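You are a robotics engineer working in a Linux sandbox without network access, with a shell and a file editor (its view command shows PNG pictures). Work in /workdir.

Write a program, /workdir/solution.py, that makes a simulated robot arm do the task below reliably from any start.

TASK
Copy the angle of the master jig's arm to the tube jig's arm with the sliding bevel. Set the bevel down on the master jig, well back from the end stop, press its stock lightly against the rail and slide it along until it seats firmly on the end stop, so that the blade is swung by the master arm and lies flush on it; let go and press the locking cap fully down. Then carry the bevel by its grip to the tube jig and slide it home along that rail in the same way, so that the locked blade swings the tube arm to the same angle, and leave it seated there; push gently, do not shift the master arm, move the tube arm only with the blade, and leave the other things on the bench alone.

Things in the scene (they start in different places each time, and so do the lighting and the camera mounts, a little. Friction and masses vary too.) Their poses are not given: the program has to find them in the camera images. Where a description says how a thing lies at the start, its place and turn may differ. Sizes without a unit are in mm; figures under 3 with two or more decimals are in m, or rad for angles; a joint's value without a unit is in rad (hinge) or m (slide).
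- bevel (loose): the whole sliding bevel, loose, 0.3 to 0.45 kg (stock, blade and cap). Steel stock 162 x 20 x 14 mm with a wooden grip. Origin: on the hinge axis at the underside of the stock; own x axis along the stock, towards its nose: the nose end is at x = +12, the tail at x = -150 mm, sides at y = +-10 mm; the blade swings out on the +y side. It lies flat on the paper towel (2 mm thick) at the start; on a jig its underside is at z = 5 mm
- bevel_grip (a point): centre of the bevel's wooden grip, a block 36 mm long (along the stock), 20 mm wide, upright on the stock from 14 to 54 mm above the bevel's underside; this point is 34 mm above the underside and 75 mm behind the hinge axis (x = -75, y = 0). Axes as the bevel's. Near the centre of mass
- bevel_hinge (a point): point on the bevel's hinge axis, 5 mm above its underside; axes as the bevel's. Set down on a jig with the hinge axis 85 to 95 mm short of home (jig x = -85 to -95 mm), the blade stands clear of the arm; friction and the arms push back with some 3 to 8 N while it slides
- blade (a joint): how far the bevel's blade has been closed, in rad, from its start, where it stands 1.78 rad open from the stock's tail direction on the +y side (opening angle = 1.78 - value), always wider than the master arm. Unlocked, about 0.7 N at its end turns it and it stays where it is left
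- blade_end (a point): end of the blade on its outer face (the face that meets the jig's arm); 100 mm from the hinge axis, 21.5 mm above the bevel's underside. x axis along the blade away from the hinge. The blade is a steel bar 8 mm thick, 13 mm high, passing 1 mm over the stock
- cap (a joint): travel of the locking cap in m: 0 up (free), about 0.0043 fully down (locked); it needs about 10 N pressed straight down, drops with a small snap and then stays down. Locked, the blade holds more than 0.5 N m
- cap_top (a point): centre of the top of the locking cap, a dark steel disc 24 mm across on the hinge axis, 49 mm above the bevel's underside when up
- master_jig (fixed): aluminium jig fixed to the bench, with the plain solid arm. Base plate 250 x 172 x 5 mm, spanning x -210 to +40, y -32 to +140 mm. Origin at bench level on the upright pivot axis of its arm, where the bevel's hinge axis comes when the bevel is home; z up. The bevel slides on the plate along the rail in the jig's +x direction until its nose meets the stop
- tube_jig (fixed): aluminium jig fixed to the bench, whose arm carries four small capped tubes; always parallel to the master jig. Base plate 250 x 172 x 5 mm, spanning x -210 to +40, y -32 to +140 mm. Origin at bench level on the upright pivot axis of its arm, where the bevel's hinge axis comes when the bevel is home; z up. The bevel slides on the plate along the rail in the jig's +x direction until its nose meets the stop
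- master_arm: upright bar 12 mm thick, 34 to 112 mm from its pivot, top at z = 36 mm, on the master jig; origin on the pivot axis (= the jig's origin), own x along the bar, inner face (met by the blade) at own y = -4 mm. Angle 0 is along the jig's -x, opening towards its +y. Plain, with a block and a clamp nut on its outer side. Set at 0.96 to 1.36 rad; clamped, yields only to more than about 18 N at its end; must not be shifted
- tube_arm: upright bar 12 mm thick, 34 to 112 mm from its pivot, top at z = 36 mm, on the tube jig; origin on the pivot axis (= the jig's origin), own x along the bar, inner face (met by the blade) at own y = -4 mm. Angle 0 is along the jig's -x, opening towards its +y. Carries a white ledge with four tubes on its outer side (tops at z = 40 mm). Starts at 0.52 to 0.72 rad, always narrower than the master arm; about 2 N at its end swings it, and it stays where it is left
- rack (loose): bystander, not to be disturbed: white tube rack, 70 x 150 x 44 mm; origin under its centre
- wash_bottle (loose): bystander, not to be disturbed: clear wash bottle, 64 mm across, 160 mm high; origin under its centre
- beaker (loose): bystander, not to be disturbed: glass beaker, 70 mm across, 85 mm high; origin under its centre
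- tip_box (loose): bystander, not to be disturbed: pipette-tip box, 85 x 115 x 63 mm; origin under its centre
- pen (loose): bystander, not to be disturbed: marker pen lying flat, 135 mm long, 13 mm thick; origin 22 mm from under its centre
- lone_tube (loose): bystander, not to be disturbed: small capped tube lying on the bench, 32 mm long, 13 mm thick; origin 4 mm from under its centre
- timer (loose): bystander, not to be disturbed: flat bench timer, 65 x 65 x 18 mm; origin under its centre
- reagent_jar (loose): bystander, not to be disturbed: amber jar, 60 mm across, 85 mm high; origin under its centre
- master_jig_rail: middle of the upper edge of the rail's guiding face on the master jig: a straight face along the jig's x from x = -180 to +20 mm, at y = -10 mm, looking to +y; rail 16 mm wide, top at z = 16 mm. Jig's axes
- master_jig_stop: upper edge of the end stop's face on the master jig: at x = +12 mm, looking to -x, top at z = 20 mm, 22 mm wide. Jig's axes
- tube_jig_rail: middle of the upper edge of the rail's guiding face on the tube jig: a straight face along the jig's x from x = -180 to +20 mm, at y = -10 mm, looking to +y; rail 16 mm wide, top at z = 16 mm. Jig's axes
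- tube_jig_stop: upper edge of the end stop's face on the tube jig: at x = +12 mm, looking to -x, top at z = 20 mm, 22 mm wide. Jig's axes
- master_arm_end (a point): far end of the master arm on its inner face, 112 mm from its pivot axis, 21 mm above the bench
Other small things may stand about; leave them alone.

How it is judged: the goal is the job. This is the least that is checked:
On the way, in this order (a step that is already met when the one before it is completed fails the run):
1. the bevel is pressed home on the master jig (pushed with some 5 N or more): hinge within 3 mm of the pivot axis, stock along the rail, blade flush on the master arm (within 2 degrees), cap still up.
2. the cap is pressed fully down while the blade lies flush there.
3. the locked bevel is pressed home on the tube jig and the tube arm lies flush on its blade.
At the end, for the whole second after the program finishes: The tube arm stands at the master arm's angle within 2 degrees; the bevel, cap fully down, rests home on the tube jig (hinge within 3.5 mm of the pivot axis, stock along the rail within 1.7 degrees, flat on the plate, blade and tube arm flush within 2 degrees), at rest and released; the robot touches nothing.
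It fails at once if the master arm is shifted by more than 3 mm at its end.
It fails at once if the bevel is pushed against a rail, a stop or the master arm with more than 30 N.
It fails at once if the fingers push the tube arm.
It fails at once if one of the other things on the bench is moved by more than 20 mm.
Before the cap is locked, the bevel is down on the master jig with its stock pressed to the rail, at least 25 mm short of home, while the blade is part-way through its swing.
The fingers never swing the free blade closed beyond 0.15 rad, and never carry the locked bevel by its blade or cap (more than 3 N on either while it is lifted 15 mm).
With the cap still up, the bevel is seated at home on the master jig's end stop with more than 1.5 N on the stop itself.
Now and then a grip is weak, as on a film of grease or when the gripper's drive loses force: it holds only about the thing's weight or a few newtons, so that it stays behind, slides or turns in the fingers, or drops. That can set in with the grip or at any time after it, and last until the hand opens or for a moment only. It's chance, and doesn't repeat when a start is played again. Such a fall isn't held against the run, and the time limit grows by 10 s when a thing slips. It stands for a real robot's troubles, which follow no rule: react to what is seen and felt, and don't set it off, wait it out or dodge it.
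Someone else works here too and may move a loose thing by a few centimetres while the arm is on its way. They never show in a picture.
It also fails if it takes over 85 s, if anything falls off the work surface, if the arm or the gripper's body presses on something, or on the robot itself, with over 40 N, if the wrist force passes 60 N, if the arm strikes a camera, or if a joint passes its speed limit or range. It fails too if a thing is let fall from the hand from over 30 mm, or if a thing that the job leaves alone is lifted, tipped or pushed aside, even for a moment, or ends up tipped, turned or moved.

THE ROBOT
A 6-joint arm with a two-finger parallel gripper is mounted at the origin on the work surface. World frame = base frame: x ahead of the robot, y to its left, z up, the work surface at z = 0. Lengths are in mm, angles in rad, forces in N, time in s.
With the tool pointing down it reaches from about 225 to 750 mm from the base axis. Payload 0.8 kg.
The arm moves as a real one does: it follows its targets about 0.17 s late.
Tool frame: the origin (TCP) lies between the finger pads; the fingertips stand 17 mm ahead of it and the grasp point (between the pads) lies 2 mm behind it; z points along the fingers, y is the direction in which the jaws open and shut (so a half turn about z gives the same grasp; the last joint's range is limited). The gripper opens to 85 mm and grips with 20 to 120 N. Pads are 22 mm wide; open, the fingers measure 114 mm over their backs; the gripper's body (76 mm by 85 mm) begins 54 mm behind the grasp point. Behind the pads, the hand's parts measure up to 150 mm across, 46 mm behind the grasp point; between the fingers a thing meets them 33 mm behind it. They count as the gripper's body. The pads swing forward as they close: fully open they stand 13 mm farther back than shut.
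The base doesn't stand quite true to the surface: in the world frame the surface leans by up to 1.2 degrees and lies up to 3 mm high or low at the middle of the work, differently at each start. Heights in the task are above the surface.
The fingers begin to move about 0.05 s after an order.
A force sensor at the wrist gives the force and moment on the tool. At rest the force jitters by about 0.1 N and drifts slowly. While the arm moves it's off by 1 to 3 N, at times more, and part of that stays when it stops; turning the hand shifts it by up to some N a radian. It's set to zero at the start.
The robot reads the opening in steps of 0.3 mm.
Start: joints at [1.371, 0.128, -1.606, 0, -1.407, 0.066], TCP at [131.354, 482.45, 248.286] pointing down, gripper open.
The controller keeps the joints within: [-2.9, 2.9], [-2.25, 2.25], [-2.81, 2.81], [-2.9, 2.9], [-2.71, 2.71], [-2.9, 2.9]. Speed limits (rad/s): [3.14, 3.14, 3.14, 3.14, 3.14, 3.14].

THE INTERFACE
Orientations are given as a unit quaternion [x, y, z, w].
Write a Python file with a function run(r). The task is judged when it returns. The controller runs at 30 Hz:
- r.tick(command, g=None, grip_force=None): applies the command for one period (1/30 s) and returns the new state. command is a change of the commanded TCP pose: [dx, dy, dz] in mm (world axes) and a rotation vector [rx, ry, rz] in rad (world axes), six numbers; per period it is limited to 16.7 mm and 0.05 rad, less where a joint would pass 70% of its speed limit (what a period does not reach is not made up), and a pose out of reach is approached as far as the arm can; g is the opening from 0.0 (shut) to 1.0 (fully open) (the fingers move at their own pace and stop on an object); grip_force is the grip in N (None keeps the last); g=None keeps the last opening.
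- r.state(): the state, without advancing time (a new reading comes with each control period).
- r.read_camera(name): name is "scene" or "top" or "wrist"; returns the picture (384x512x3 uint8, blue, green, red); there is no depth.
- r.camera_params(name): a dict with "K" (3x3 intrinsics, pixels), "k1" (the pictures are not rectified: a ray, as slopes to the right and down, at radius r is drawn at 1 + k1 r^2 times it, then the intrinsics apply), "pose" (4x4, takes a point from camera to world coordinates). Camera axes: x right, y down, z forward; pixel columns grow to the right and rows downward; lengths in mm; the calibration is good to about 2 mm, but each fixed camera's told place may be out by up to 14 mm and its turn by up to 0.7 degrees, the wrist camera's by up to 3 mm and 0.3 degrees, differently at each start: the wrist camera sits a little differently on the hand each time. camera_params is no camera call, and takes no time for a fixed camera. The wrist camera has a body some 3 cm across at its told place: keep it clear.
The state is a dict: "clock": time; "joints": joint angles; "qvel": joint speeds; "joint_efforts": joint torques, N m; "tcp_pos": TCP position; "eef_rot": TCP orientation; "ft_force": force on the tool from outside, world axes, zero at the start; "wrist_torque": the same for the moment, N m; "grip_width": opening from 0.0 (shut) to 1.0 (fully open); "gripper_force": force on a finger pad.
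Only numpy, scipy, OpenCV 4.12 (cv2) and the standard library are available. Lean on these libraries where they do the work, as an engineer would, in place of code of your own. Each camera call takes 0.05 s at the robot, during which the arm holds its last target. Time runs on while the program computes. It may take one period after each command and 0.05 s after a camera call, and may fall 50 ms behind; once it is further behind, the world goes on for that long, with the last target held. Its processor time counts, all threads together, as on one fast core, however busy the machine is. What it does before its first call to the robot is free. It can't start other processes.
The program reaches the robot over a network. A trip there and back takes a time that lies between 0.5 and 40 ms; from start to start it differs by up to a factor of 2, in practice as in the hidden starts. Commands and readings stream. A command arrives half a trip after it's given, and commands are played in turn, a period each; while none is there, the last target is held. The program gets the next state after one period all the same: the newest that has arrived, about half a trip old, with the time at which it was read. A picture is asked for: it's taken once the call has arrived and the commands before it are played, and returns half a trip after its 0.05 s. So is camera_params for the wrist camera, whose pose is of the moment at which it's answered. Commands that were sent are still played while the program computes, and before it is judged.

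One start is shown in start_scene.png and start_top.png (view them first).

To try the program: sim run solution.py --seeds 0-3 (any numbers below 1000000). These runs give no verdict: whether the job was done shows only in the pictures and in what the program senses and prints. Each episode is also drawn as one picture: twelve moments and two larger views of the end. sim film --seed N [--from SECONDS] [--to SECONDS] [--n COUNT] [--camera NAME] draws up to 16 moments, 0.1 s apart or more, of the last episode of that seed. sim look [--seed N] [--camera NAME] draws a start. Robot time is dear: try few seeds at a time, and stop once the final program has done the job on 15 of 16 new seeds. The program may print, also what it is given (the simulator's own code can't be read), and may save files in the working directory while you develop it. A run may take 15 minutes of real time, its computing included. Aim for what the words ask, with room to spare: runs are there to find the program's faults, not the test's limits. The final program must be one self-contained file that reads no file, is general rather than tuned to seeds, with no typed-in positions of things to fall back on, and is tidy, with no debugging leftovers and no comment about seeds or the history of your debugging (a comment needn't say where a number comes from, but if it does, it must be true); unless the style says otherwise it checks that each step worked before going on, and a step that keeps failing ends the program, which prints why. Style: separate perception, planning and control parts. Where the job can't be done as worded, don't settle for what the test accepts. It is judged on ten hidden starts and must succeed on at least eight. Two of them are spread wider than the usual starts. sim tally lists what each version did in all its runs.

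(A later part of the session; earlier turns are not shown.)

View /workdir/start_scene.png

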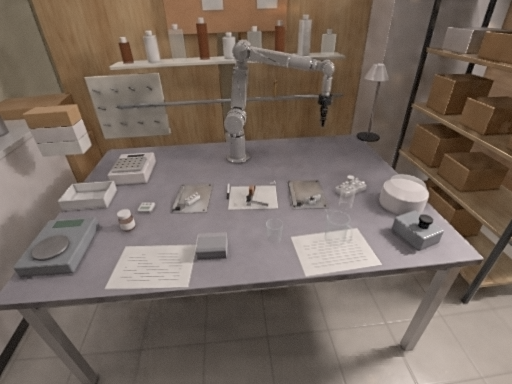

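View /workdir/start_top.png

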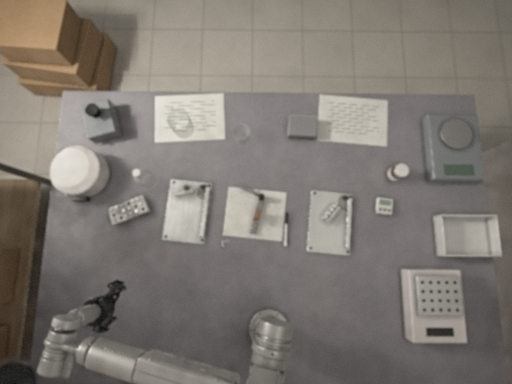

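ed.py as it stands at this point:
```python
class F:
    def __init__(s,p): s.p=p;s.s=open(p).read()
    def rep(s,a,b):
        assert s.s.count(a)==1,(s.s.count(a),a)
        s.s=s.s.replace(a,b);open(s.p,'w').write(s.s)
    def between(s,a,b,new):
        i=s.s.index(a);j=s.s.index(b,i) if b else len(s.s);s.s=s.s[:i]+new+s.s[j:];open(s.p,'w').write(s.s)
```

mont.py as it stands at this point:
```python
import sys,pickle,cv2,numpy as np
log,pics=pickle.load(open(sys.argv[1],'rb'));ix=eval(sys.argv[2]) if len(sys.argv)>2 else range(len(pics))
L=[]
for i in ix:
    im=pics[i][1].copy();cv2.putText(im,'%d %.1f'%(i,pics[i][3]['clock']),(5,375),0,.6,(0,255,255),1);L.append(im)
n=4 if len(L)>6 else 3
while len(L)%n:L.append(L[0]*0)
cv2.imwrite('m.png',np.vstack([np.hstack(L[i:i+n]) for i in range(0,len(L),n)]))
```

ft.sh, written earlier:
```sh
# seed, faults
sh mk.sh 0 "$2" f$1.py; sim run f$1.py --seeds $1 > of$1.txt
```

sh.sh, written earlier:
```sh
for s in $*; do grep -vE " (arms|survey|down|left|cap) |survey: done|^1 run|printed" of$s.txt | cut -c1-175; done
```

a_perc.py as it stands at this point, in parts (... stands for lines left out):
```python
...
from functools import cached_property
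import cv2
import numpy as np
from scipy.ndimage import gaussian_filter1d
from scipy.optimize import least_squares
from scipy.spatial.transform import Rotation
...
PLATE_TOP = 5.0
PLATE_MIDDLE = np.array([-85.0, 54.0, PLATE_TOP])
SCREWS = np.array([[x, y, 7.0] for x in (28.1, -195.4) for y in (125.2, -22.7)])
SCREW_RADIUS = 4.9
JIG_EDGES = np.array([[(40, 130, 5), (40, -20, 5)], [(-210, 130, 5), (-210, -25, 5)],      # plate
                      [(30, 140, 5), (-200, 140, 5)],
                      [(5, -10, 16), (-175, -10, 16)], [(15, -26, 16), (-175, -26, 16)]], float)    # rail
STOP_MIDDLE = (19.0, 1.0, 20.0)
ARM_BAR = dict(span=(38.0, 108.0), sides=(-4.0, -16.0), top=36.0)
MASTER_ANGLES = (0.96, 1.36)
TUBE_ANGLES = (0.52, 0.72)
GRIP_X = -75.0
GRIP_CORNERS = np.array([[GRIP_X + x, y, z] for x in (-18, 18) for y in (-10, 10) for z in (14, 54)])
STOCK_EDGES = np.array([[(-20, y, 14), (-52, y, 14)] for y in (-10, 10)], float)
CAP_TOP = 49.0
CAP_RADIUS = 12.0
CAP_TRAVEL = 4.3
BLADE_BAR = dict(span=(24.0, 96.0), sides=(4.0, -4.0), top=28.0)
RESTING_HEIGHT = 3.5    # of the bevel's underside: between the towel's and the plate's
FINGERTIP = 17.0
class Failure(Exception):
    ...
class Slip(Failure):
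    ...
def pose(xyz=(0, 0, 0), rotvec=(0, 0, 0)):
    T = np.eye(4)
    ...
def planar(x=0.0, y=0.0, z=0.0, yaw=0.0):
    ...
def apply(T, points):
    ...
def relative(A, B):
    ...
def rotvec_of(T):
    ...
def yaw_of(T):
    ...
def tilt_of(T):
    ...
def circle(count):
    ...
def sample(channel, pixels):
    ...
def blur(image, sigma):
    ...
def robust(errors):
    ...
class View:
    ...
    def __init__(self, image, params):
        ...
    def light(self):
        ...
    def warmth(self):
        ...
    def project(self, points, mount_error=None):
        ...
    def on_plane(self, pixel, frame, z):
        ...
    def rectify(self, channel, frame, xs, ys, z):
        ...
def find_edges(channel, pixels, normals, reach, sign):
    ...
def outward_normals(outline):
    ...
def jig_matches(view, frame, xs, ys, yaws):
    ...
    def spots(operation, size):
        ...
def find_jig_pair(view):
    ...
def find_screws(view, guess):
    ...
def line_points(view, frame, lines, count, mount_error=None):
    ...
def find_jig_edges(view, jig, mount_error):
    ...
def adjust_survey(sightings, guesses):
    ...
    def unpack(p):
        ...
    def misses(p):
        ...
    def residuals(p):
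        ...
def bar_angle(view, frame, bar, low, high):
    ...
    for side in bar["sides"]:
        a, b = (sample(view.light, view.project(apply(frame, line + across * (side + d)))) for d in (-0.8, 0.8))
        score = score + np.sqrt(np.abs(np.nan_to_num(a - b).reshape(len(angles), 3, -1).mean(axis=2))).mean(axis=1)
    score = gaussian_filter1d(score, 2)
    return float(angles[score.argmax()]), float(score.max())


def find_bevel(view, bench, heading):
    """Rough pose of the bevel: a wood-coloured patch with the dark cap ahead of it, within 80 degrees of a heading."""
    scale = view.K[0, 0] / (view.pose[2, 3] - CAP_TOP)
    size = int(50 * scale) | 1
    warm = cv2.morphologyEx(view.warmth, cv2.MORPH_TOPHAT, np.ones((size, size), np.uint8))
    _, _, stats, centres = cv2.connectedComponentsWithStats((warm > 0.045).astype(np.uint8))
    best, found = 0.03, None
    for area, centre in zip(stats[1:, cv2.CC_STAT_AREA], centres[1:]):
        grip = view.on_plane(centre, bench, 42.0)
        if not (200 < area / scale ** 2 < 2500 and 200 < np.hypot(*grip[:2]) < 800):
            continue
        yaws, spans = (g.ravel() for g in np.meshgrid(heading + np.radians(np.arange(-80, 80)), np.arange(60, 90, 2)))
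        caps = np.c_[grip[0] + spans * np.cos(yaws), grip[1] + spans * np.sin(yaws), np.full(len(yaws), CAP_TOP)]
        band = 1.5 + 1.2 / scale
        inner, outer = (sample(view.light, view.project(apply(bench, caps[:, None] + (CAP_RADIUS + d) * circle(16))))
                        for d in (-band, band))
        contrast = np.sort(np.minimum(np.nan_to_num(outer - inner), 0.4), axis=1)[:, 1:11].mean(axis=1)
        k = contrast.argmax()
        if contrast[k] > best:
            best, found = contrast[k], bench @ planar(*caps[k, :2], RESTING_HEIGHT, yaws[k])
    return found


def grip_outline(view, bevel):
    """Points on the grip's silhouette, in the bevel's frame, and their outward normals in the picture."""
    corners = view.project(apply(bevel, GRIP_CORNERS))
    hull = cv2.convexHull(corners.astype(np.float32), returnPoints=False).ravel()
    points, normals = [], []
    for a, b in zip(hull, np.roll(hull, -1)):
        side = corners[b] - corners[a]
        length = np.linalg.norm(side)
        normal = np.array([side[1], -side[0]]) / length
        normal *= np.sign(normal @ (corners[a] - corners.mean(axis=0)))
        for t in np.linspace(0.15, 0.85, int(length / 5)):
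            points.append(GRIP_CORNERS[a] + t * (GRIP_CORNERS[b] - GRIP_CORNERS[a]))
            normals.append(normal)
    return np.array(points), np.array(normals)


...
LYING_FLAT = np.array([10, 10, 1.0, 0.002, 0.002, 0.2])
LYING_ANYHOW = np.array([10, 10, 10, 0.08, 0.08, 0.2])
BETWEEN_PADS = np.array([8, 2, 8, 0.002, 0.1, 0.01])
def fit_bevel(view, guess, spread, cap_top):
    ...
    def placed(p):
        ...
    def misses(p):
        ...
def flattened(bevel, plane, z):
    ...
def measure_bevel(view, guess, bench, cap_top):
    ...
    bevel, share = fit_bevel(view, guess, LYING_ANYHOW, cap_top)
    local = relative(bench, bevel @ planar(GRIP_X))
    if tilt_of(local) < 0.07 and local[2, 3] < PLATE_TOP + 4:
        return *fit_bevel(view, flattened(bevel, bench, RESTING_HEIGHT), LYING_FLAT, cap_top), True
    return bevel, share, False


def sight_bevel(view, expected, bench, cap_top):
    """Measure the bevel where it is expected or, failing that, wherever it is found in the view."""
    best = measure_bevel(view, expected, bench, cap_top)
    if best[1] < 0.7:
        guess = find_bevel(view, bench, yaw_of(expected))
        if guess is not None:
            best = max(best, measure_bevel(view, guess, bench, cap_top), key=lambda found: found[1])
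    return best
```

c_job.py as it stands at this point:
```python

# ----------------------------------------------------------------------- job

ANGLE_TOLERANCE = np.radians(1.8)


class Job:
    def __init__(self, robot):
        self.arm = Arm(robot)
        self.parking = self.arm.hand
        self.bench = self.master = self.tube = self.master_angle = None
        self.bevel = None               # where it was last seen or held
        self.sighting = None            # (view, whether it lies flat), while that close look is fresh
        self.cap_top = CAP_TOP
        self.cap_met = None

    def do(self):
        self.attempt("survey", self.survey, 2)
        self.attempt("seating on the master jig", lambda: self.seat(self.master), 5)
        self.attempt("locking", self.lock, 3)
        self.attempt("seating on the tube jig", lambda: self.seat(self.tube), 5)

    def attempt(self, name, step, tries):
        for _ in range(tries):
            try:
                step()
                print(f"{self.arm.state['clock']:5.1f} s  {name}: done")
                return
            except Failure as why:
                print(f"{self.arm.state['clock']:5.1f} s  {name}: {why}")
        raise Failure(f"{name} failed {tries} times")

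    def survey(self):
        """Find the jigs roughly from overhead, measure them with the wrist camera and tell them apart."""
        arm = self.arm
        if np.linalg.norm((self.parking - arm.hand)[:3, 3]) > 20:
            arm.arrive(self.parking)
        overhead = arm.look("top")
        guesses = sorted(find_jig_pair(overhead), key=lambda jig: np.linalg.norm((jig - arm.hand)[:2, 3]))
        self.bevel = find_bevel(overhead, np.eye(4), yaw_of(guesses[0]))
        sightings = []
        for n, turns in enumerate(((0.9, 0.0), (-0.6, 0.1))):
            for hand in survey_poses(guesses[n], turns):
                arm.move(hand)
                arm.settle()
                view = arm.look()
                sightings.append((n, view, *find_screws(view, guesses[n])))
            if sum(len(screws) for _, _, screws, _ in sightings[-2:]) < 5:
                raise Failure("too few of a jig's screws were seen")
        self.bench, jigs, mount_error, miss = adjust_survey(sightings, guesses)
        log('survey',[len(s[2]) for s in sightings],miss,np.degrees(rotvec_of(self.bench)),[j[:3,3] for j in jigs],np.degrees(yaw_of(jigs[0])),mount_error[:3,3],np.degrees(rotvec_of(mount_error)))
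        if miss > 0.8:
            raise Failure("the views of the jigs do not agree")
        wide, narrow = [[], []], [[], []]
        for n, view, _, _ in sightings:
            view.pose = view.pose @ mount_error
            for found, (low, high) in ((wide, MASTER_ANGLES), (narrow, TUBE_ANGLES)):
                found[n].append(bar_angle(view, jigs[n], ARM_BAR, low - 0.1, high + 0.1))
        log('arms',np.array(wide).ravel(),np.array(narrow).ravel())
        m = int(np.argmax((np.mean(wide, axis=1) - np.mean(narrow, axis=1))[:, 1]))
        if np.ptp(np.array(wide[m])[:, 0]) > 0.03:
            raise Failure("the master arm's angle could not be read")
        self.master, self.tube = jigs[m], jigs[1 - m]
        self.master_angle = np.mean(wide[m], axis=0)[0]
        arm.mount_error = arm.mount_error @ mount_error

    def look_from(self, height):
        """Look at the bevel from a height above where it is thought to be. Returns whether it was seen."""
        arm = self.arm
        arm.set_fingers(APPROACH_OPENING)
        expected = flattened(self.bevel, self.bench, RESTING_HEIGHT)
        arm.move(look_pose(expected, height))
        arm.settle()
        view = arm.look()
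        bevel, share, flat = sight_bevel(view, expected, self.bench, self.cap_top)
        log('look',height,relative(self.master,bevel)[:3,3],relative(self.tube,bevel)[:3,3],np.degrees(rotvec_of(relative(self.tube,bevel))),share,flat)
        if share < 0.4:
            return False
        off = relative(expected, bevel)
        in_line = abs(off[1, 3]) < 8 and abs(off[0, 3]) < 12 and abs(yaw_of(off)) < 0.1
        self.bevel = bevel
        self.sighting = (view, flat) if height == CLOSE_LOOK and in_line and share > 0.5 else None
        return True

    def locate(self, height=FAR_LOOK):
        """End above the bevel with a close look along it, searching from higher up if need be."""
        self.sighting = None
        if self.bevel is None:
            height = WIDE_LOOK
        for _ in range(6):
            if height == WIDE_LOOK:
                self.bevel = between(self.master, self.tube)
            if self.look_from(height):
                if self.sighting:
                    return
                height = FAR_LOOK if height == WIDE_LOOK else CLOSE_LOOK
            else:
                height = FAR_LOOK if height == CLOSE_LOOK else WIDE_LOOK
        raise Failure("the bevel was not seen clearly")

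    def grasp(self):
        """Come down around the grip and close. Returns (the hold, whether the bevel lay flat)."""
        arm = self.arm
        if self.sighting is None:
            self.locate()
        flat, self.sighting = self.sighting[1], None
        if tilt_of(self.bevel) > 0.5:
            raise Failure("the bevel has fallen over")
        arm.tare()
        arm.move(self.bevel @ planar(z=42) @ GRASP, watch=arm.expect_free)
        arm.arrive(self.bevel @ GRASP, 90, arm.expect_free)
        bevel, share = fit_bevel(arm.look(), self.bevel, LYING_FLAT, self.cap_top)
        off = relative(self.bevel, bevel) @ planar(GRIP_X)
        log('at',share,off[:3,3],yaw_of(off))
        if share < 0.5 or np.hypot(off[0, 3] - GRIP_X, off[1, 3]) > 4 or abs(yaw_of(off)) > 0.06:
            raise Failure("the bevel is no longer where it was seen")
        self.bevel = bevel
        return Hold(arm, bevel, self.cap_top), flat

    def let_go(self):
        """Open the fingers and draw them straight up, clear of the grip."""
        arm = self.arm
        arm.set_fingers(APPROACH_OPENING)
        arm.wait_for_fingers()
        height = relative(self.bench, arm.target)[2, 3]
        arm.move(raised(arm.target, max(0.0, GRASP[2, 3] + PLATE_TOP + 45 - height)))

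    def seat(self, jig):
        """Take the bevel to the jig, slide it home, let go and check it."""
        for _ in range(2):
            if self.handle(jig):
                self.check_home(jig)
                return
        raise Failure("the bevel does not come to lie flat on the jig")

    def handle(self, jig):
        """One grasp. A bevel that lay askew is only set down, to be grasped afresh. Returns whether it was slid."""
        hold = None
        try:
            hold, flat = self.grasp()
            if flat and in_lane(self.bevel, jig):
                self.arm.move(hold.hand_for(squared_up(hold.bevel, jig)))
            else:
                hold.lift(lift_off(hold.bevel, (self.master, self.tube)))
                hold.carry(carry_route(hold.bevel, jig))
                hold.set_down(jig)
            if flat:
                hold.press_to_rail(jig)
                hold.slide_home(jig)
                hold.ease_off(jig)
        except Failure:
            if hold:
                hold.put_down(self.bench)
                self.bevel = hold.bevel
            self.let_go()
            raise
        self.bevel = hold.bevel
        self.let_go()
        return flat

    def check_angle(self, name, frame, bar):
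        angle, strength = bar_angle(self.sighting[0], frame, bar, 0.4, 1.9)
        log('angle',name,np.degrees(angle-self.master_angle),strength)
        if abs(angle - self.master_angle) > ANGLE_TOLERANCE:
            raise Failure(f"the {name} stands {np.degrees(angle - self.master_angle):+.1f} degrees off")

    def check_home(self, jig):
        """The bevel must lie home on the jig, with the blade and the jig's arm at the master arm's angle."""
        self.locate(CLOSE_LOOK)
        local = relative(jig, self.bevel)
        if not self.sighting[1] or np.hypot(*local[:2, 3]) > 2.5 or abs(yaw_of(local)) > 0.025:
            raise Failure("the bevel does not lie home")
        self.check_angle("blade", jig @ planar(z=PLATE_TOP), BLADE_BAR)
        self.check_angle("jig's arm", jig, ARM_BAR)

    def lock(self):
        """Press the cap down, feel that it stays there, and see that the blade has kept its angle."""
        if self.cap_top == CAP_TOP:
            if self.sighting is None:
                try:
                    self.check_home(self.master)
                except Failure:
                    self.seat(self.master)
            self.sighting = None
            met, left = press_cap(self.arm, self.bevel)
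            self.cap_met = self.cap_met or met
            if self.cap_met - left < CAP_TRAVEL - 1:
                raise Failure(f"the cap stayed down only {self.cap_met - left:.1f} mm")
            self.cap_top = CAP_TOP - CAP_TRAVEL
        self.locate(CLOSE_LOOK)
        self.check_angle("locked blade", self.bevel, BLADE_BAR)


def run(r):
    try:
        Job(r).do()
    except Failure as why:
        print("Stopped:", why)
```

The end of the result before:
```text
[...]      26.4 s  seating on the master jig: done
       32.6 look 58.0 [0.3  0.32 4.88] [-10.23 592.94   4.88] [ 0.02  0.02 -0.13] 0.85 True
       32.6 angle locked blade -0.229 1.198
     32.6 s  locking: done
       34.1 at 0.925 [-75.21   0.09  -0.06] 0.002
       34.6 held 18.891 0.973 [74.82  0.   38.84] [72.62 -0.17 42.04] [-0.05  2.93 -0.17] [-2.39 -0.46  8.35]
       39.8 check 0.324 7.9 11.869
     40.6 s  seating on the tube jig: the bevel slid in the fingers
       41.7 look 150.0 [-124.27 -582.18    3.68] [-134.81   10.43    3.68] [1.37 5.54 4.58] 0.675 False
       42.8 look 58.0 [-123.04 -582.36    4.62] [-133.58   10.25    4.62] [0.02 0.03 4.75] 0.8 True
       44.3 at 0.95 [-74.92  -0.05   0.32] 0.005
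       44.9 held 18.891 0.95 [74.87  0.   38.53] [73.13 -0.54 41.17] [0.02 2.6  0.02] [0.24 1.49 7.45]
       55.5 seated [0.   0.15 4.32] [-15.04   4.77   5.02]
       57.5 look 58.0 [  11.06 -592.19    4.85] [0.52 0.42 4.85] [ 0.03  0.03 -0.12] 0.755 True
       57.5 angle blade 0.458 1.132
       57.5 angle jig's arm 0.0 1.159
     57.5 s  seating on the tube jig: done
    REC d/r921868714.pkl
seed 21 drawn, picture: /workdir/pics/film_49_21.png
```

```bash
cd /workdir; python3 - <<'E'
from ed import F
r=F('rec.py')
r.rep("if t>t0 and g<.1 and f>50:","if g<.1 and f>50 and (getattr(s,'on',None) or (t0() if callable(t0) else t>t0)):")
r.rep("_run=run\n","""_run=run
_do=Job.do
def _d(self):
    global JOB;JOB=self;_do(self)
Job.do=_d
def Y(name,lo,hi,locked):
    def f():
        p=relative(getattr(JOB,name),JOB.arm.hand)[:3,3]
        return lo<p[1]<hi and p[0]<-188 and p[2]>70 and (JOB.cap_top<49)==locked
    return f
""")
E
sh ft.sh 21 "(Y('master',-42,-30,False),.5,24)" & sh ft.sh 14 "(Y('master',-8,1,True),.5,24)" & sh ft.sh 15 "(Y('tube',190,215,True),.5,24)" & sh ft.sh 16 "(Y('master',-62,-50,False),.5,24)" & wait; sed -i 's/|left|cap) /|cap) |[0-9] left /' sh.sh; sh sh.sh 21 14 15 16 | grep -vE " (held|angle) "
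```

```text
seed 21: stopped at 0.00 s: the program stopped with an error, or used up its computing time (0.0 s)
  peaks (forces smoothed over 0.04 s; joint_speed as a share of its limit): {'wrist_N': 0.0, 'joint_speed': 0.0}
    Traceback (most recent call last):
      File "/workdir/f21.py", line 984, in <module>
        FAULT=[(Y('master',-42,-30,False),.5,24)]
                ^
    NameError: name 'Y' is not defined
seed 14: stopped at 0.00 s: the program stopped with an error, or used up its computing time (0.0 s)
  peaks (forces smoothed over 0.04 s; joint_speed as a share of its limit): {'wrist_N': 0.0, 'joint_speed': 0.0}
    Traceback (most recent call last):
      File "/workdir/f14.py", line 984, in <module>
        FAULT=[(Y('master',-8,1,True),.5,24)]
                ^
    NameError: name 'Y' is not defined
seed 15: stopped at 0.00 s: the program stopped with an error, or used up its computing time (0.0 s)
  peaks (forces smoothed over 0.04 s; joint_speed as a share of its limit): {'wrist_N': 0.0, 'joint_speed': 0.0}
    Traceback (most recent call last):
      File "/workdir/f15.py", line 984, in <module>
        FAULT=[(Y('tube',190,215,True),.5,24)]
                ^
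    NameError: name 'Y' is not defined
seed 16: stopped at 0.00 s: the program stopped with an error, or used up its computing time (0.0 s)
  peaks (forces smoothed over 0.04 s; joint_speed as a share of its limit): {'wrist_N': 0.0, 'joint_speed': 0.0}
    Traceback (most recent call last):
      File "/workdir/f16.py", line 984, in <module>
        FAULT=[(Y('master',-62,-50,False),.5,24)]
                ^
    NameError: name 'Y' is not defined
```

```bash
cd /workdir; cat > mk.sh <<'E'
(cat a_perc.py b_ctl.py c_job.py; echo "VERB=${1:-0}"; cat rec.py; echo "FAULT=[$2]") > ${3:-dev.py}
E
sh ft.sh 21 "(Y('master',-42,-30,False),.5,24)" & sh ft.sh 14 "(Y('master',-8,1,True),.5,24)" & sh ft.sh 15 "(Y('tube',190,215,True),.5,24)" & sh ft.sh 16 "(Y('master',-62,-50,False),.5,24)" & wait; sh sh.sh 21 14 15 16 | grep -vE " (held|angle) "
```

```text
seed 21: ran (36.49 s, 0.36 s of it while the program computed)
  peaks (forces smoothed over 0.04 s; joint_speed as a share of its limit): {'wrist_N': 7.96, 'joint_speed': 0.37}
       9.4 look 150.0 [ -32.31 -238.02    3.08] [-42.88 354.61   3.08] [ 0.03  0.01 -7.  ] 0.688 True
       10.6 look 58.0 [ -32.39 -237.93    2.75] [-42.95 354.69   2.75] [ 0.04  0.02 -7.1 ] 0.875 True
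       12.1 at 0.973 [-75.44   0.18  -0.86] 0.001
     16.8 s  seating on the master jig: the bevel left the fingers
       17.9 look 150.0 [-130.33    1.12  -23.35] [-140.9   593.75  -23.35] [  2.03   6.93 -13.06] 0.393 False
       19.6 look 300.0 [-146.42  -57.      3.57] [-156.99  535.63    3.57] [ -0.01   0.   -47.45] 0.208 True
       19.9 look 300.0 [-147.09  -57.07    3.46] [-157.65  535.56    3.46] [ -0.01   0.   -47.81] 0.208 True
       20.3 look 300.0 [-151.93  -57.54    0.94] [-162.49  535.09    0.94] [ -4.49   3.58 -48.75] 0.28 False
       20.7 look 300.0 [-151.    -59.12    3.17] [-161.56  533.51    3.17] [ -4.51   3.25 -49.04] 0.32 False
       21.1 look 300.0 [-147.99  -61.31    7.3 ] [-158.55  531.32    7.3 ] [ -3.96   2.97 -48.48] 0.32 False
     21.5 s  seating on the master jig: the bevel was not seen clearly
       22.8 look 150.0 [ -41.72 -296.31    3.5 ] [-52.28 296.31   3.5 ] [-0. -0.  0.] 0.0 True
       24.1 look 300.0 [-147.74  -60.19    7.02] [-158.3   532.44    7.02] [ -2.93   2.94 -48.25] 0.208 False
       24.6 look 300.0 [-146.52  -56.83    3.48] [-157.08  535.8     3.48] [ -0.01  -0.   -47.33] 0.208 True
       24.9 look 300.0 [-146.15  -57.48    3.52] [-156.71  535.14    3.52] [ -0.01   0.   -47.56] 0.208 True
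       25.3 look 300.0 [-146.69  -60.67    7.93] [-157.25  531.96    7.93] [ -2.26   2.67 -48.14] 0.292 False
       25.8 look 300.0 [-146.99  -57.21    3.59] [-157.55  535.42    3.59] [ -0.     0.01 -47.72] 0.208 True
     26.2 s  seating on the master jig: the bevel was not seen clearly
       27.4 look 150.0 [ -47.4  -299.62    3.5 ] [-57.97 293.     3.5 ] [ 0.   -0.   -1.75] 0.0 True
       28.7 look 300.0 [-149.37  -62.23    7.11] [-159.94  530.4     7.11] [ -5.25   2.85 -49.37] 0.28 False
       29.1 look 300.0 [-152.78  -56.26   -0.79] [-163.34  536.37   -0.79] [ -3.63   3.5  -48.76] 0.2 False
       29.5 look 300.0 [-148.9   -60.04    5.63] [-159.47  532.59    5.63] [ -3.56   3.43 -48.4 ] 0.32 False
       29.9 look 300.0 [-146.33  -57.02    3.54] [-156.89  535.61    3.54] [ -0.01   0.   -47.48] 0.208 True
       30.2 look 300.0 [-149.64  -59.19    4.3 ] [-160.21  533.44    4.3 ] [ -3.39   3.02 -48.6 ] 0.28 False
     30.6 s  seating on the master jig: the bevel was not seen clearly
       31.9 look 150.0 [ -41.71 -301.08    3.5 ] [-52.27 291.55   3.5 ] [ 0.    0.   -2.51] 0.0 True
       33.2 look 300.0 [-147.54  -59.81    7.5 ] [-158.11  532.82    7.5 ] [ -2.41   3.34 -48.08] 0.28 False
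       33.6 look 300.0 [-152.48  -57.77    1.32] [-163.05  534.86    1.32] [ -4.41   3.25 -49.05] 0.333 False
       34.0 look 300.0 [-145.28  -62.63   10.44] [-155.85  530.     10.44] [ -2.58   2.3  -47.98] 0.28 False
       34.4 look 300.0 [-147.34  -56.91    3.59] [-157.91  535.72    3.59] [ -0.01   0.01 -47.81] 0.208 True
       34.8 look 300.0 [-146.39  -57.12    3.47] [-156.96  535.51    3.47] [ -0.01  -0.   -47.37] 0.208 True
     35.2 s  seating on the master jig: the bevel was not seen clearly
    Stopped: seating on the master jig failed 5 times
    REC d/r921883561.pkl
seed 21 drawn, picture: /workdir/pics/film_59_21.png
seed 14: ran (59.38 s, 0.49 s of it while the program computed)
  peaks (forces smoothed over 0.04 s; joint_speed as a share of its limit): {'wrist_N': 19.54, 'joint_speed': 0.37}
       9.6 look 150.0 [ -50.64 -227.06    2.22] [-41.72 344.28   2.22] [ 0.02  0.02 -0.85] 0.758 True
       10.6 look 58.0 [ -50.22 -227.13    2.89] [-41.3  344.22   2.89] [ 0.04  0.02 -0.92] 0.837 True
       12.1 at 0.986 [-75.66   0.    -0.93] 0.001
       24.4 seated [-0.48  0.24  4.52] [-14.92   3.93   6.33]
       26.2 look 58.0 [-0.02 -0.19  4.37] [  8.9  571.15   4.37] [ 0.01  0.03 -0.07] 0.796 True
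     26.2 s  seating on the master jig: done
       32.5 look 58.0 [ 0.15 -0.07  4.81] [  9.07 571.27   4.81] [ 0.02  0.02 -0.19] 0.776 True
     32.5 s  locking: done
       34.0 at 0.905 [-75.43  -0.21  -0.05] 0.003
     38.4 s  seating on the tube jig: the bevel left the fingers
       39.5 look 150.0 [-140.78   17.25    5.5 ] [-131.86  588.59    5.5 ] [ 5.87  1.9  13.16] 0.625 False
       40.6 look 58.0 [-141.49   17.72    3.71] [-132.57  589.06    3.71] [ 0.01  0.03 16.41] 0.9 True
       42.1 at 0.95 [-75.06  -0.2    0.86] -0.0
       56.1 seated [-0.69  0.1   4.13] [-14.93   4.91   5.52]
       58.0 look 58.0 [  -8.82 -571.5     4.74] [ 0.1  -0.16  4.74] [ 0.03  0.02 -0.26] 0.85 True
     58.0 s  seating on the tube jig: done
    REC d/r921888896.pkl
seed 14 drawn, picture: /workdir/pics/film_56_14.png
seed 15: ran (62.62 s, 0.53 s of it while the program computed)
  peaks (forces smoothed over 0.04 s; joint_speed as a share of its limit): {'wrist_N': 19.74, 'joint_speed': 0.37}
       9.1 look 150.0 [   7.19 -246.26    3.44] [  9.   292.79   3.44] [ 0.02  0.01 -2.7 ] 0.818 True
       10.1 look 58.0 [   6.94 -246.22    2.3 ] [  8.74 292.82   2.3 ] [ 0.01  0.02 -2.81] 0.837 True
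       11.6 at 0.975 [-75.27   0.16  -0.69] 0.002
       12.8 check 0.972 1.237 3.729
       15.7 check 0.957 1.221 3.629
       16.8 check 0.972 1.206 3.695
       19.5 check 0.915 1.156 3.318
       20.2 check 0.944 1.146 3.208
       20.9 check 0.929 1.189 3.217
       21.6 check 0.915 1.137 3.125
       24.0 check 0.9 1.078 3.174
       24.0 seated [1.48 0.01 8.28] [-14.44   4.47   7.31]
       25.8 look 58.0 [0.83 0.16 4.56] [  2.63 539.21   4.56] [-0.01  0.02  0.01] 0.85 True
     25.8 s  seating on the master jig: done
       31.9 look 58.0 [0.81 0.26 4.53] [  2.61 539.31   4.53] [0.   0.01 0.02] 0.878 True
     31.9 s  locking: done
       33.5 at 0.9 [-75.29   0.2   -0.22] 0.001
     39.0 s  seating on the tube jig: the bevel left the fingers
       40.2 look 150.0 [-123.87 -412.83    3.28] [-122.07  126.22    3.28] [ -0.01   0.01 -16.92] 0.5 True
       41.4 look 58.0 [-125.46 -399.22   -4.34] [-123.65  139.83   -4.34] [ 14.34  -5.63 -15.59] 0.675 False
       41.9 look 58.0 [-124.87 -399.13   -3.19] [-123.06  139.91   -3.19] [ 13.15  -7.68 -14.62] 0.7 False
       42.5 look 58.0 [-125.17 -399.07   -3.87] [-123.37  139.98   -3.87] [ 13.34  -7.54 -15.04] 0.625 False
       43.0 look 58.0 [-124.87 -399.25   -3.3 ] [-123.07  139.8    -3.3 ] [ 13.48  -7.6  -15.05] 0.65 False
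       43.4 look 58.0 [-125.16 -398.9    -4.05] [-123.36  140.14   -4.05] [ 14.01  -7.82 -14.94] 0.625 False
     43.8 s  seating on the tube jig: the bevel was not seen clearly
       44.9 look 150.0 [-121.12 -389.97    2.42] [-119.32  149.08    2.42] [ 0.05  0.01 -0.68] 0.625 True
       46.0 look 58.0 [-120.76 -388.93    1.54] [-118.96  150.12    1.54] [ 0.    0.02 -0.15] 0.875 True
       47.5 at 0.95 [-75.38   0.2   -1.86] 0.002
       59.3 seated [0.62 0.24 4.5 ] [-14.87   4.66   5.36]
       61.3 look 58.0 [  -0.9  -538.49    4.48] [0.9  0.56 4.48] [ 0.02  0.02 -0.18] 0.837 True
     61.3 s  seating on the tube jig: done
    REC d/r921891242.pkl
seed 15 drawn, picture: /workdir/pics/film_58_15.png
seed 16: ran (65.99 s, 0.17 s of it while the program computed)
  peaks (forces smoothed over 0.04 s; joint_speed as a share of its limit): {'wrist_N': 19.86, 'joint_speed': 0.37}
       9.2 look 150.0 [   3.7  -241.86    2.02] [  8.2  311.27   2.02] [0.07 0.03 6.6 ] 0.875 True
       10.3 look 58.0 [   4.12 -241.71    2.44] [  8.62 311.42   2.44] [0.04 0.03 6.47] 0.878 True
       11.8 at 0.975 [-75.53   0.07  -0.42] 0.001
     16.7 s  seating on the master jig: the bevel left the fingers
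       17.8 look 150.0 [-140.31   23.79   -4.15] [-135.81  576.92   -4.15] [ 0.31  4.08 -3.26] 0.85 False
       18.9 look 58.0 [-135.13   22.82    4.32] [-130.63  575.95    4.32] [ 0.    0.04 -3.37] 0.857 True
       20.4 at 0.892 [-75.11   0.15   0.58] 0.001
       31.3 seated [-0.6   0.2   4.25] [-15.35   4.26   6.84]
       33.2 look 58.0 [0.14 0.22 4.43] [  4.64 553.35   4.43] [0.01 0.03 0.07] 0.85 True
     33.2 s  seating on the master jig: done
       39.6 look 58.0 [-0.13  0.35  4.29] [  4.37 553.48   4.29] [-0.01  0.02  0.12] 0.878 True
     39.6 s  locking: done
       41.1 at 0.925 [-75.6    0.14   0.14] -0.002
       42.3 check 0.9 1.113 7.238
       42.6 put_down 13.924 4.789
     44.8 s  seating on the tube jig: the bevel slid in the fingers
       46.0 look 150.0 [-7.72  2.58  3.19] [ -3.22 555.71   3.19] [-0.01  0.02  0.24] 0.875 True
       47.0 look 58.0 [-7.75  2.8   4.04] [ -3.25 555.94   4.04] [-0.    0.02  0.23] 0.825 True
       48.5 at 0.9 [-75.5    0.3    0.31] -0.003
       62.8 seated [-0.83  0.1   3.95] [-15.17   5.11   5.6 ]
       64.7 look 58.0 [  -4.78 -552.87    4.03] [-0.28  0.26  4.03] [ 0.01  0.03 -0.03] 0.9 True
     64.7 s  seating on the tube jig: done
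    REC d/r921892632.pkl
seed 16 drawn, picture: /workdir/pics/film_57_16.png
```

```bash
cd /workdir; python3 mont.py d/r921883561.pkl "[9,10,11]"; cp m.png m1.png; python3 - <<'E'
import pickle
_,p=pickle.load(open('/workdir/d/r921891242.pkl','rb'));print([(i,round(x[3]['clock'],1)) for i,x in enumerate(p) if 39<x[3]['clock']<47])
_,p=pickle.load(open('/workdir/d/r921883561.pkl','rb'));print([(i,round(x[3]['clock'],1)) for i,x in enumerate(p)][:14])
E
python3 mont.py d/r921891242.pkl "[21,22,23]"; python3 -c "
import cv2,numpy as np;cv2.imwrite('m.png',np.vstack([cv2.imread('m1.png'),cv2.imread('m.png')]))"
```

View /workdir/m.png

```text
[(22, 40.1), (23, 41.4), (24, 41.9), (25, 42.5), (26, 43.0), (27, 43.4), (28, 44.8), (29, 46.0)]
[(0, 0.1), (1, 2.2), (2, 3.8), (3, 6.4), (4, 7.7), (5, 9.4), (6, 10.5), (7, 12.1), (8, 12.6), (9, 13.3), (10, 17.8), (11, 19.6), (12, 19.9), (13, 20.3)]
```

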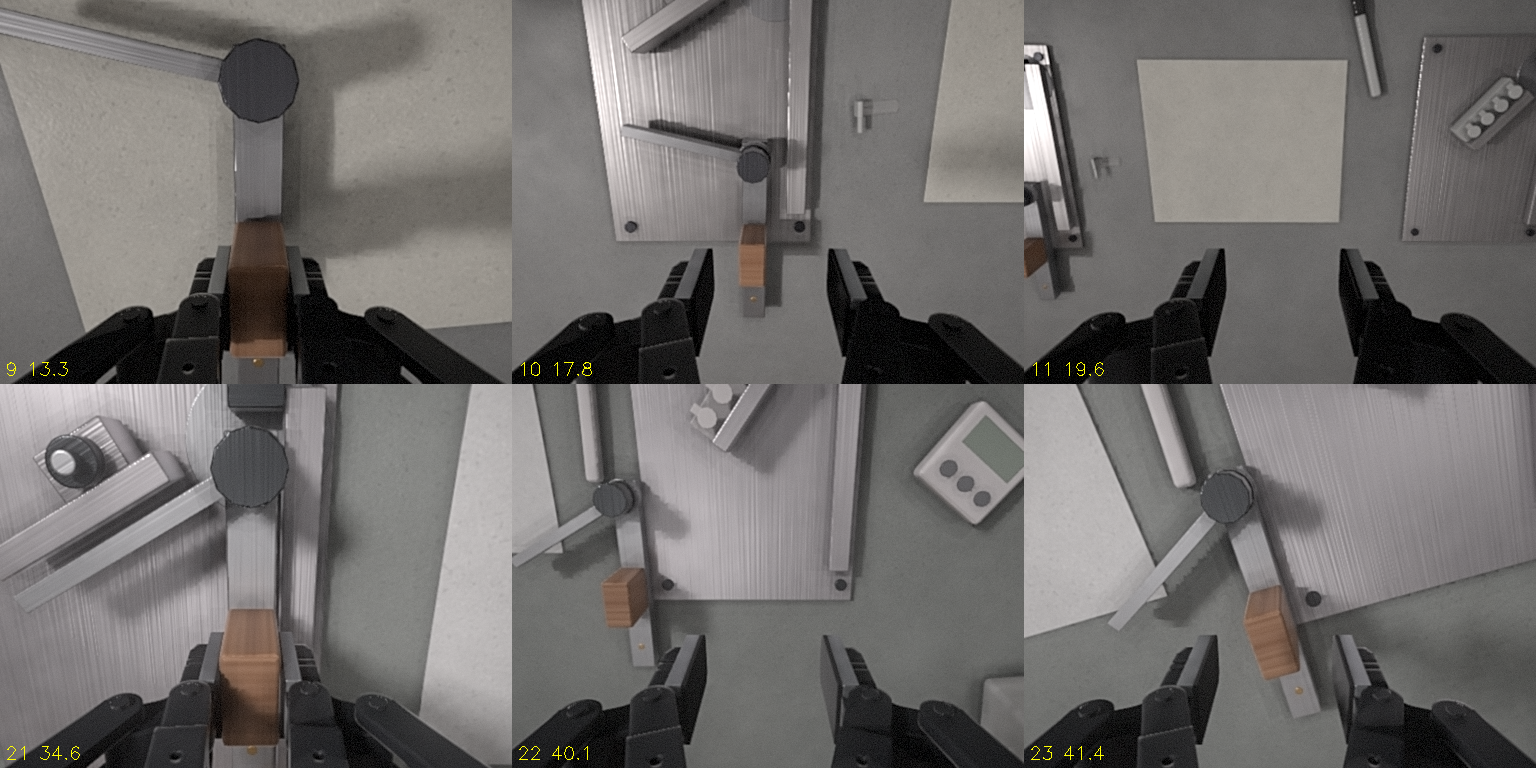

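```bash
cd /workdir; cat > t3.py <<'E'
from a_perc import *
import pickle,sys
np.set_printoptions(precision=2,suppress=True,linewidth=150)
def load(f):
    log,pics=pickle.load(open(f,'rb'))
    P=sorted(find_jig_pair(View(*pics[0][1:3])),key=lambda T:-T[1,3]);S=[]
    for i in range(1,5):
        v=View(*pics[i][1:3]);S.append((int(i>2),v,*find_screws(v,P[i>2])))
    be,J,m,e=adjust_survey(S,P)
    def view(i):
        v=View(*pics[i][1:3]);v.pose=v.pose@m;return v
    return pics,be,J,view
if __name__=='__main__':
  for f,I,n in(('d/r921883561.pkl',(10,),0),('d/r921891242.pkl',(22,23,28),1)):
    pics,be,J,view=load(f)
    for i in I:
        v=view(i);g=find_bevel(v,be,yaw_of(J[0]))
        if g is None: print(i,None);continue
        B,q,fl=measure_bevel(v,g,be,49 if n==0 else 44.7)
        print(i,relative(J[n],g)[:3,3],np.degrees(yaw_of(relative(J[n],g))),relative(J[n],B)[:3,3],np.degrees(rotvec_of(relative(J[n],B))),q,fl,v.project(apply(g,(0,0,49))))
E
python3 t3.py
```

```text
10 [-119.92    0.82    3.5 ] -11.004791067743847 [-130.33    0.95  -23.87] [  1.89   6.76 -13.11] 0.39285714285714285 False [261.86 153.75]
22 [-120.58  125.5     3.5 ] -18.000009136697546 [-122.11  126.21    3.26] [ -0.01   0.01 -16.91] 0.5142857142857142 True [129.16 119.75]
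23 [-128.62  129.29    3.5 ] -18.000009136697546 [-123.55  139.69   -4.04] [ 14.16  -5.75 -15.57] 0.675 False [248.94 122.92]
28 [-119.93  147.7     3.5 ] -2.000009136697545 [-119.38  149.22    2.35] [ 0.05  0.01 -0.58] 0.65625 True [224.22 111.17]
```

```bash
cd /workdir; cat > t4.py <<'E'
from t3 import *
pics,be,J,view=load('d/r921883561.pkl');v=view(10)
scale = v.K[0, 0] / (v.pose[2, 3] - CAP_TOP);size=int(50*scale)|1
warm = cv2.morphologyEx(v.warmth, cv2.MORPH_TOPHAT, np.ones((size, size), np.uint8))
_, _, stats, centres = cv2.connectedComponentsWithStats((warm > 0.045).astype(np.uint8))
print(scale,[(a/scale**2,c) for a,c in zip(stats[:,4],centres) if a>100])
cv2.imwrite('m.png',np.clip(np.hstack([warm*1500,(v.light-3)*100]),0,255).astype(np.uint8))
print(v.light[150:175:2,222:262:2])
E
python3 t4.py
```

View /workdir/m.png

```text
1.4271743134281911 [(np.float64(95636.51985101045), array([255.66, 190.84])), (np.float64(841.5051465624473), array([240.32, 256.49]))]
[[4.53 4.53 4.51 4.7  4.36 4.39 4.58 4.6  4.6  4.53 4.57 4.59 4.6  4.52 4.08 3.42 3.95 4.27 4.19 4.28]
 [4.78 4.68 4.57 4.45 4.32 4.53 4.42 4.36 4.29 4.26 4.26 4.3  4.45 4.55 4.52 3.91 3.4  3.98 4.14 4.35]
 [4.86 4.82 4.74 4.63 4.39 4.45 4.25 4.29 4.38 4.35 4.33 4.3  4.35 4.25 4.35 4.35 3.86 3.59 4.14 4.38]
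 [4.83 4.81 4.73 4.42 4.3  4.41 4.33 4.34 4.37 4.32 4.36 4.32 4.4  4.36 4.21 4.24 4.24 3.85 3.98 4.43]
 [4.83 4.77 4.63 4.32 4.31 4.39 4.32 4.31 4.36 4.38 4.35 4.36 4.4  4.38 4.38 4.28 4.22 3.91 3.83 4.48]
 [4.81 4.73 4.63 4.42 4.33 4.39 4.32 4.3  4.37 4.36 4.36 4.34 4.38 4.37 4.4  4.35 4.23 4.06 3.96 4.48]
 [4.88 4.81 4.45 4.39 4.33 4.41 4.31 4.33 4.37 4.36 4.39 4.36 4.37 4.38 4.4  4.37 4.28 4.18 4.1  4.45]
 [4.91 4.82 4.37 4.38 4.35 4.41 4.32 4.33 4.35 4.34 4.4  4.36 4.37 4.36 4.37 4.36 4.33 4.19 4.27 4.46]
 [4.91 4.7  4.32 4.38 4.33 4.36 4.34 4.33 4.39 4.31 4.36 4.34 4.38 4.37 4.38 4.35 4.37 4.28 4.34 4.46]
 [4.95 4.78 4.38 4.4  4.33 4.39 4.34 4.36 4.38 4.36 4.38 4.34 4.37 4.39 4.39 4.34 4.36 4.22 4.34 4.44]
 [4.98 4.86 4.35 4.38 4.32 4.38 4.34 4.3  4.37 4.34 4.34 4.35 4.36 4.38 4.37 4.33 4.31 4.27 4.4  4.44]
 [4.94 4.92 4.42 4.35 4.32 4.39 4.33 4.35 4.36 4.34 4.34 4.35 4.35 4.37 4.35 4.34 4.33 4.35 4.36 4.41]
 [4.95 4.96 4.61 4.34 4.29 4.36 4.31 4.32 4.36 4.34 4.35 4.31 4.34 4.33 4.39 4.34 4.27 4.33 4.33 4.42]]
```

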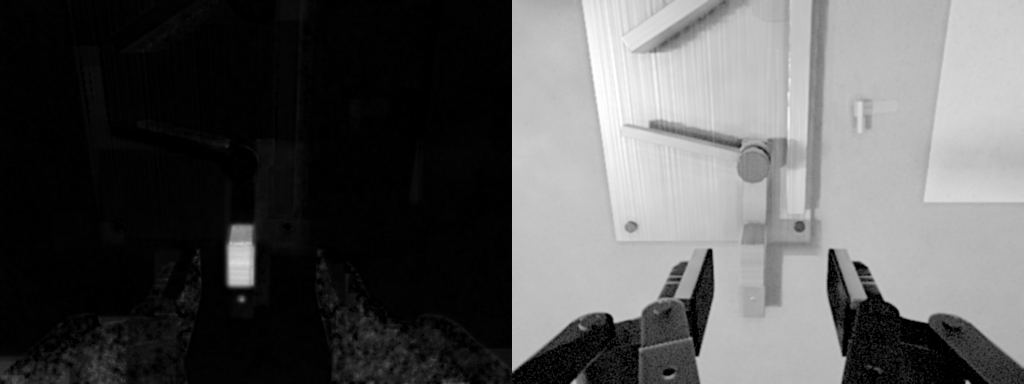

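```bash
cd /workdir; python3 - <<'E'
from ed import F
a,c=F('a_perc.py'),F('c_job.py')
a.between("def find_bevel","def grip_outline",'''def cap_likeness(view, centres, band):
    """How much each place looks like the cap: an even disc, darker and bluer than all around it."""
    def ring(channel, radius):
        return np.nan_to_num(sample(channel, view.project(centres[:, None] + radius * circle(20))))

    inner = ring(view.light, CAP_RADIUS - band)
    darker = np.clip((ring(view.light, CAP_RADIUS + band) - inner) / 0.15, -1, 1).mean(axis=1)
    bluer = np.clip((ring(view.warmth, CAP_RADIUS + band) - ring(view.warmth, CAP_RADIUS - band)) / 0.015, -1, 1)
    unevenness = np.hstack([inner, ring(view.light, CAP_RADIUS / 2)]).std(axis=1)
    return darker + 0.5 * bluer.mean(axis=1) - 3 * unevenness


def find_bevels(view, bench, heading, count):
    """The likeliest rough poses of the bevel: a wood-coloured patch with the cap ahead of it, about the heading."""
    scale = view.K[0, 0] / (view.pose[2, 3] - CAP_TOP)
    size = int(50 * scale) | 1
    warm = cv2.morphologyEx(view.warmth, cv2.MORPH_TOPHAT, np.ones((size, size), np.uint8))
    wood = ((warm > 0.045) & (view.light > np.log(45))).astype(np.uint8)
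    _, _, stats, centres = cv2.connectedComponentsWithStats(wood)
    yaws, spans = (g.ravel() for g in np.meshgrid(heading + np.radians(np.arange(-80, 80)), np.arange(62, 88, 2)))
    found = []
    for area, centre in zip(stats[1:, cv2.CC_STAT_AREA], centres[1:]):
        grip = view.on_plane(centre, bench, 45.0)
        if not (200 < area / scale ** 2 < 2500 and 200 < np.hypot(*grip[:2]) < 800):
            continue
        caps = np.c_[grip[0] + spans * np.cos(yaws), grip[1] + spans * np.sin(yaws),
                     np.full(len(yaws), RESTING_HEIGHT + CAP_TOP - CAP_TRAVEL / 2)]
        scores = cap_likeness(view, apply(bench, caps), 1.2 + 1.2 / scale)
        for _ in range(count):
            k = scores.argmax()
            found.append((scores[k], bench @ planar(*caps[k, :2], RESTING_HEIGHT, yaws[k])))
            scores[np.linalg.norm(caps - caps[k], axis=1) < 8] = -np.inf
    found.sort(key=lambda candidate: -candidate[0])
    return [bevel for score, bevel in found[:count] if score > 0]


''')
a.between("def sight_bevel",None,'''def sight_bevel(view, expected, bench, cap_top):
    """Measure the bevel where it is expected and wherever else it seems to be; keep the best fit."""
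    best = measure_bevel(view, expected, bench, cap_top)
    if best[1] < 0.75 or not best[2]:
        for guess in find_bevels(view, bench, yaw_of(expected), 3):
            best = max(best, measure_bevel(view, guess, bench, cap_top), key=lambda found: found[1] + 0.1 * found[2])
            if best[1] >= 0.75 and best[2]:
                break
    return best

''')
c.rep("self.bevel = find_bevel(overhead, np.eye(4), yaw_of(guesses[0]))","self.bevel = next(iter(find_bevels(overhead, np.eye(4), yaw_of(guesses[0]), 1)), None)")
E
cat > t5.py <<'E'
from t3 import *
import glob
from multiprocessing import Pool
def one(f):
    out=[]
    pics,be,J,view=load(f)
    t=find_bevels(View(*pics[0][1:3]),np.eye(4),yaw_of(J[0]),1)
    for i in range(5,len(pics)):
        s=pics[i][3]
        if s['grip_width']<.4 or s['tcp_pos'][2]<80 or pics[i][0]!='wrist':continue
        v=view(i);G=find_bevels(v,be,yaw_of(J[0]),3)
        if not G: out.append((f,i,s['tcp_pos'][2],None));continue
        M=[[measure_bevel(v,g,be,c) for c in(49,44.7)] for g in G];M=[max(m,key=lambda x:x[1]+.1*x[2]) for m in M]
        k=int(np.argmax([m[1]+.1*m[2]-.01*j for j,m in enumerate(M)]))
        d=np.linalg.norm((G[0]-M[k][0])[:2,3])
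        if i==5: out.append((f,'top',(t[0]-M[k][0])[:2,3].round(),round(np.degrees(yaw_of(t[0])-yaw_of(M[k][0])))) if t else (f,'top',None))
        out.append((f,i,round(s['tcp_pos'][2]),k,round(d,1),round(M[k][1],2),M[k][2]))
    return out
R=sum(Pool(4).map(one,sorted(glob.glob('d/r*.pkl'))[1:]),[])
print(len(R),[r[2:] for r in R if r[1]=='top'])
for r in R:
    if r[1]!='top' and (r[3] is None or r[4]>4 or r[5]<.68 or not r[6]): print(r)
for f in sorted(glob.glob('d/t*.pkl')):
    g=find_bevels(View(*pickle.load(open(f,'rb'))),np.eye(4),0,1);print(g[0][:2,3].round(),round(np.degrees(yaw_of(g[0]))),end=' ')
E
OMP_NUM_THREADS=1 OPENBLAS_NUM_THREADS=1 python3 t5.py | sed 's/np.float64//g;s/array//g'
```

```text
200 [(([ -3., -10.]), 1), (([-11.,   1.]), 3), (([-17.,   1.]), 0), (([11.,  3.]), 1), (([-4., -2.]), 2), (([-5., -4.]), 1), (([9., 5.]), 1), (([-1., -7.]), 0), (([-4.,  1.]), 0), (([-23.,   0.]), 1), (([-9., 10.]), 1), (([ 8., 10.]), 1), (([-7., 15.]), 3), (([-5.,  9.]), 1), (([-20.,  12.]), 0), (([-11., -10.]), 1), (([ 9., 15.]), 2), (([-4., 13.]), 4), (([ 6., 14.]), 1), (([ -8., -10.]), 1), (([ 9., 15.]), 2), (([-7., 15.]), 3), (([-5.,  9.]), 1), (([-11., -10.]), 1)]
('d/r921766061.pkl', 18, 92, 0, (4.2), 0.95, False)
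('d/r921766061.pkl', 29, 95, 0, (4.3), 0.96, False)
('d/r921766549.pkl', 18, 86, 0, (3.5), 0.95, False)
('d/r921767317.pkl', 18, 98, 0, (4.2), 0.95, False)
('d/r921767317.pkl', 29, 96, 0, (2.5), 0.93, False)
('d/r921767931.pkl', 18, 90, 0, (2.8), 0.94, False)
('d/r921767931.pkl', 29, 97, 0, (2.7), 0.96, False)
('d/r921787398.pkl', 29, 101, 0, (2.7), 0.96, False)
('d/r921788219.pkl', 18, 99, 0, (4.2), 0.9, False)
('d/r921788219.pkl', 29, 100, 0, (3.7), 0.9, False)
('d/r921806380.pkl', 29, 96, 1, (75.7), 0.93, False)
('d/r921806727.pkl', 29, 97, 0, (2.4), 0.92, False)
('d/r921807752.pkl', 18, 99, 0, (4.1), 0.97, False)
('d/r921832560.pkl', 24, 97, 0, (5.1), 0.93, False)
('d/r921832918.pkl', 38, 90, 0, (2.4), 0.97, False)
('d/r921835080.pkl', 26, 187, 0, (7.1), 0.47, False)
('d/r921835080.pkl', 27, 98, 0, (1.0), 0.55, True)
('d/r921836228.pkl', 26, 196, 0, (1.7), 0.67, True)
('d/r921868714.pkl', 23, 199, 1, (5.1), 0.7, False)
('d/r921868714.pkl', 35, 106, 0, (3.6), 0.88, False)
('d/r921869205.pkl', 10, 190, 0, (0.3), 0.67, False)
('d/r921869353.pkl', 23, 94, 0, (4.7), 0.94, False)
('d/r921870178.pkl', 24, 104, 0, (3.2), 0.94, False)
('d/r921870178.pkl', 26, 196, 0, (3.1), 0.9, False)
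('d/r921870178.pkl', 38, 96, 0, (3.2), 0.9, False)
('d/r921883561.pkl', 11, 345, 2, (69.9), 0.17, True)
('d/r921883561.pkl', 12, 345, 1, (75.5), 0.32, False)
('d/r921883561.pkl', 13, 345, 0, (2.6), 0.25, True)
('d/r921883561.pkl', 14, 345, 2, (69.5), 0.25, True)
('d/r921883561.pkl', 15, 345, 1, (73.5), 0.32, False)
('d/r921883561.pkl', 16, (196.25283933707777), None)
('d/r921883561.pkl', 17, 345, 0, (6.5), 0.25, False)
('d/r921883561.pkl', 18, 345, 2, (74.0), 0.32, False)
('d/r921883561.pkl', 19, 345, 2, (66.7), 0.29, True)
('d/r921883561.pkl', 20, 345, 0, (5.6), 0.24, False)
('d/r921883561.pkl', 21, 345, 0, (1.7), 0.25, True)
('d/r921883561.pkl', 22, (196.4352603311907), None)
('d/r921883561.pkl', 23, 345, 2, (68.8), 0.17, True)
('d/r921883561.pkl', 24, 345, 1, (67.6), 0.24, False)
('d/r921883561.pkl', 25, 345, 0, (4.9), 0.32, False)
('d/r921883561.pkl', 26, 345, 1, (66.8), 0.25, True)
('d/r921883561.pkl', 27, 345, 0, (4.0), 0.32, False)
('d/r921883561.pkl', 28, (196.32857551446386), None)
('d/r921883561.pkl', 29, 345, 1, (74.7), 0.35, False)
('d/r921883561.pkl', 30, 345, 0, (2.0), 0.25, True)
('d/r921883561.pkl', 31, 345, 2, (74.4), 0.28, False)
('d/r921883561.pkl', 32, 345, 1, (66.9), 0.25, True)
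('d/r921883561.pkl', 33, 345, 2, (66.8), 0.25, True)
('d/r921888896.pkl', 18, 97, 0, (3.9), 0.94, False)
('d/r921891242.pkl', 22, 182, 0, (5.7), 0.65, False)
('d/r921891242.pkl', 28, 184, 2, (3.1), 0.8, False)
[545. -10.] -2 [569.  -3.] 4 [515.  33.] 1 [525. 100.] 7 [561. -89.] -7 [581.   9.] -4 [609. -51.] 5 [545.  60.] -9 [513.  23.] -1 [524. 110.] -15 [ 516. -108.] -3 [507. -54.] -10 [573. -95.] -3 [561.  45.] -9 [495.  -6.] 1 [580. -49.] 10 [503.   7.] -8 [573.  18.] -4 [493. 106.] -3 [518.  48.] 6 [535. -67.] -4 [544. 112.] -4 [509. -72.] -9 [494.  34.] 12
```

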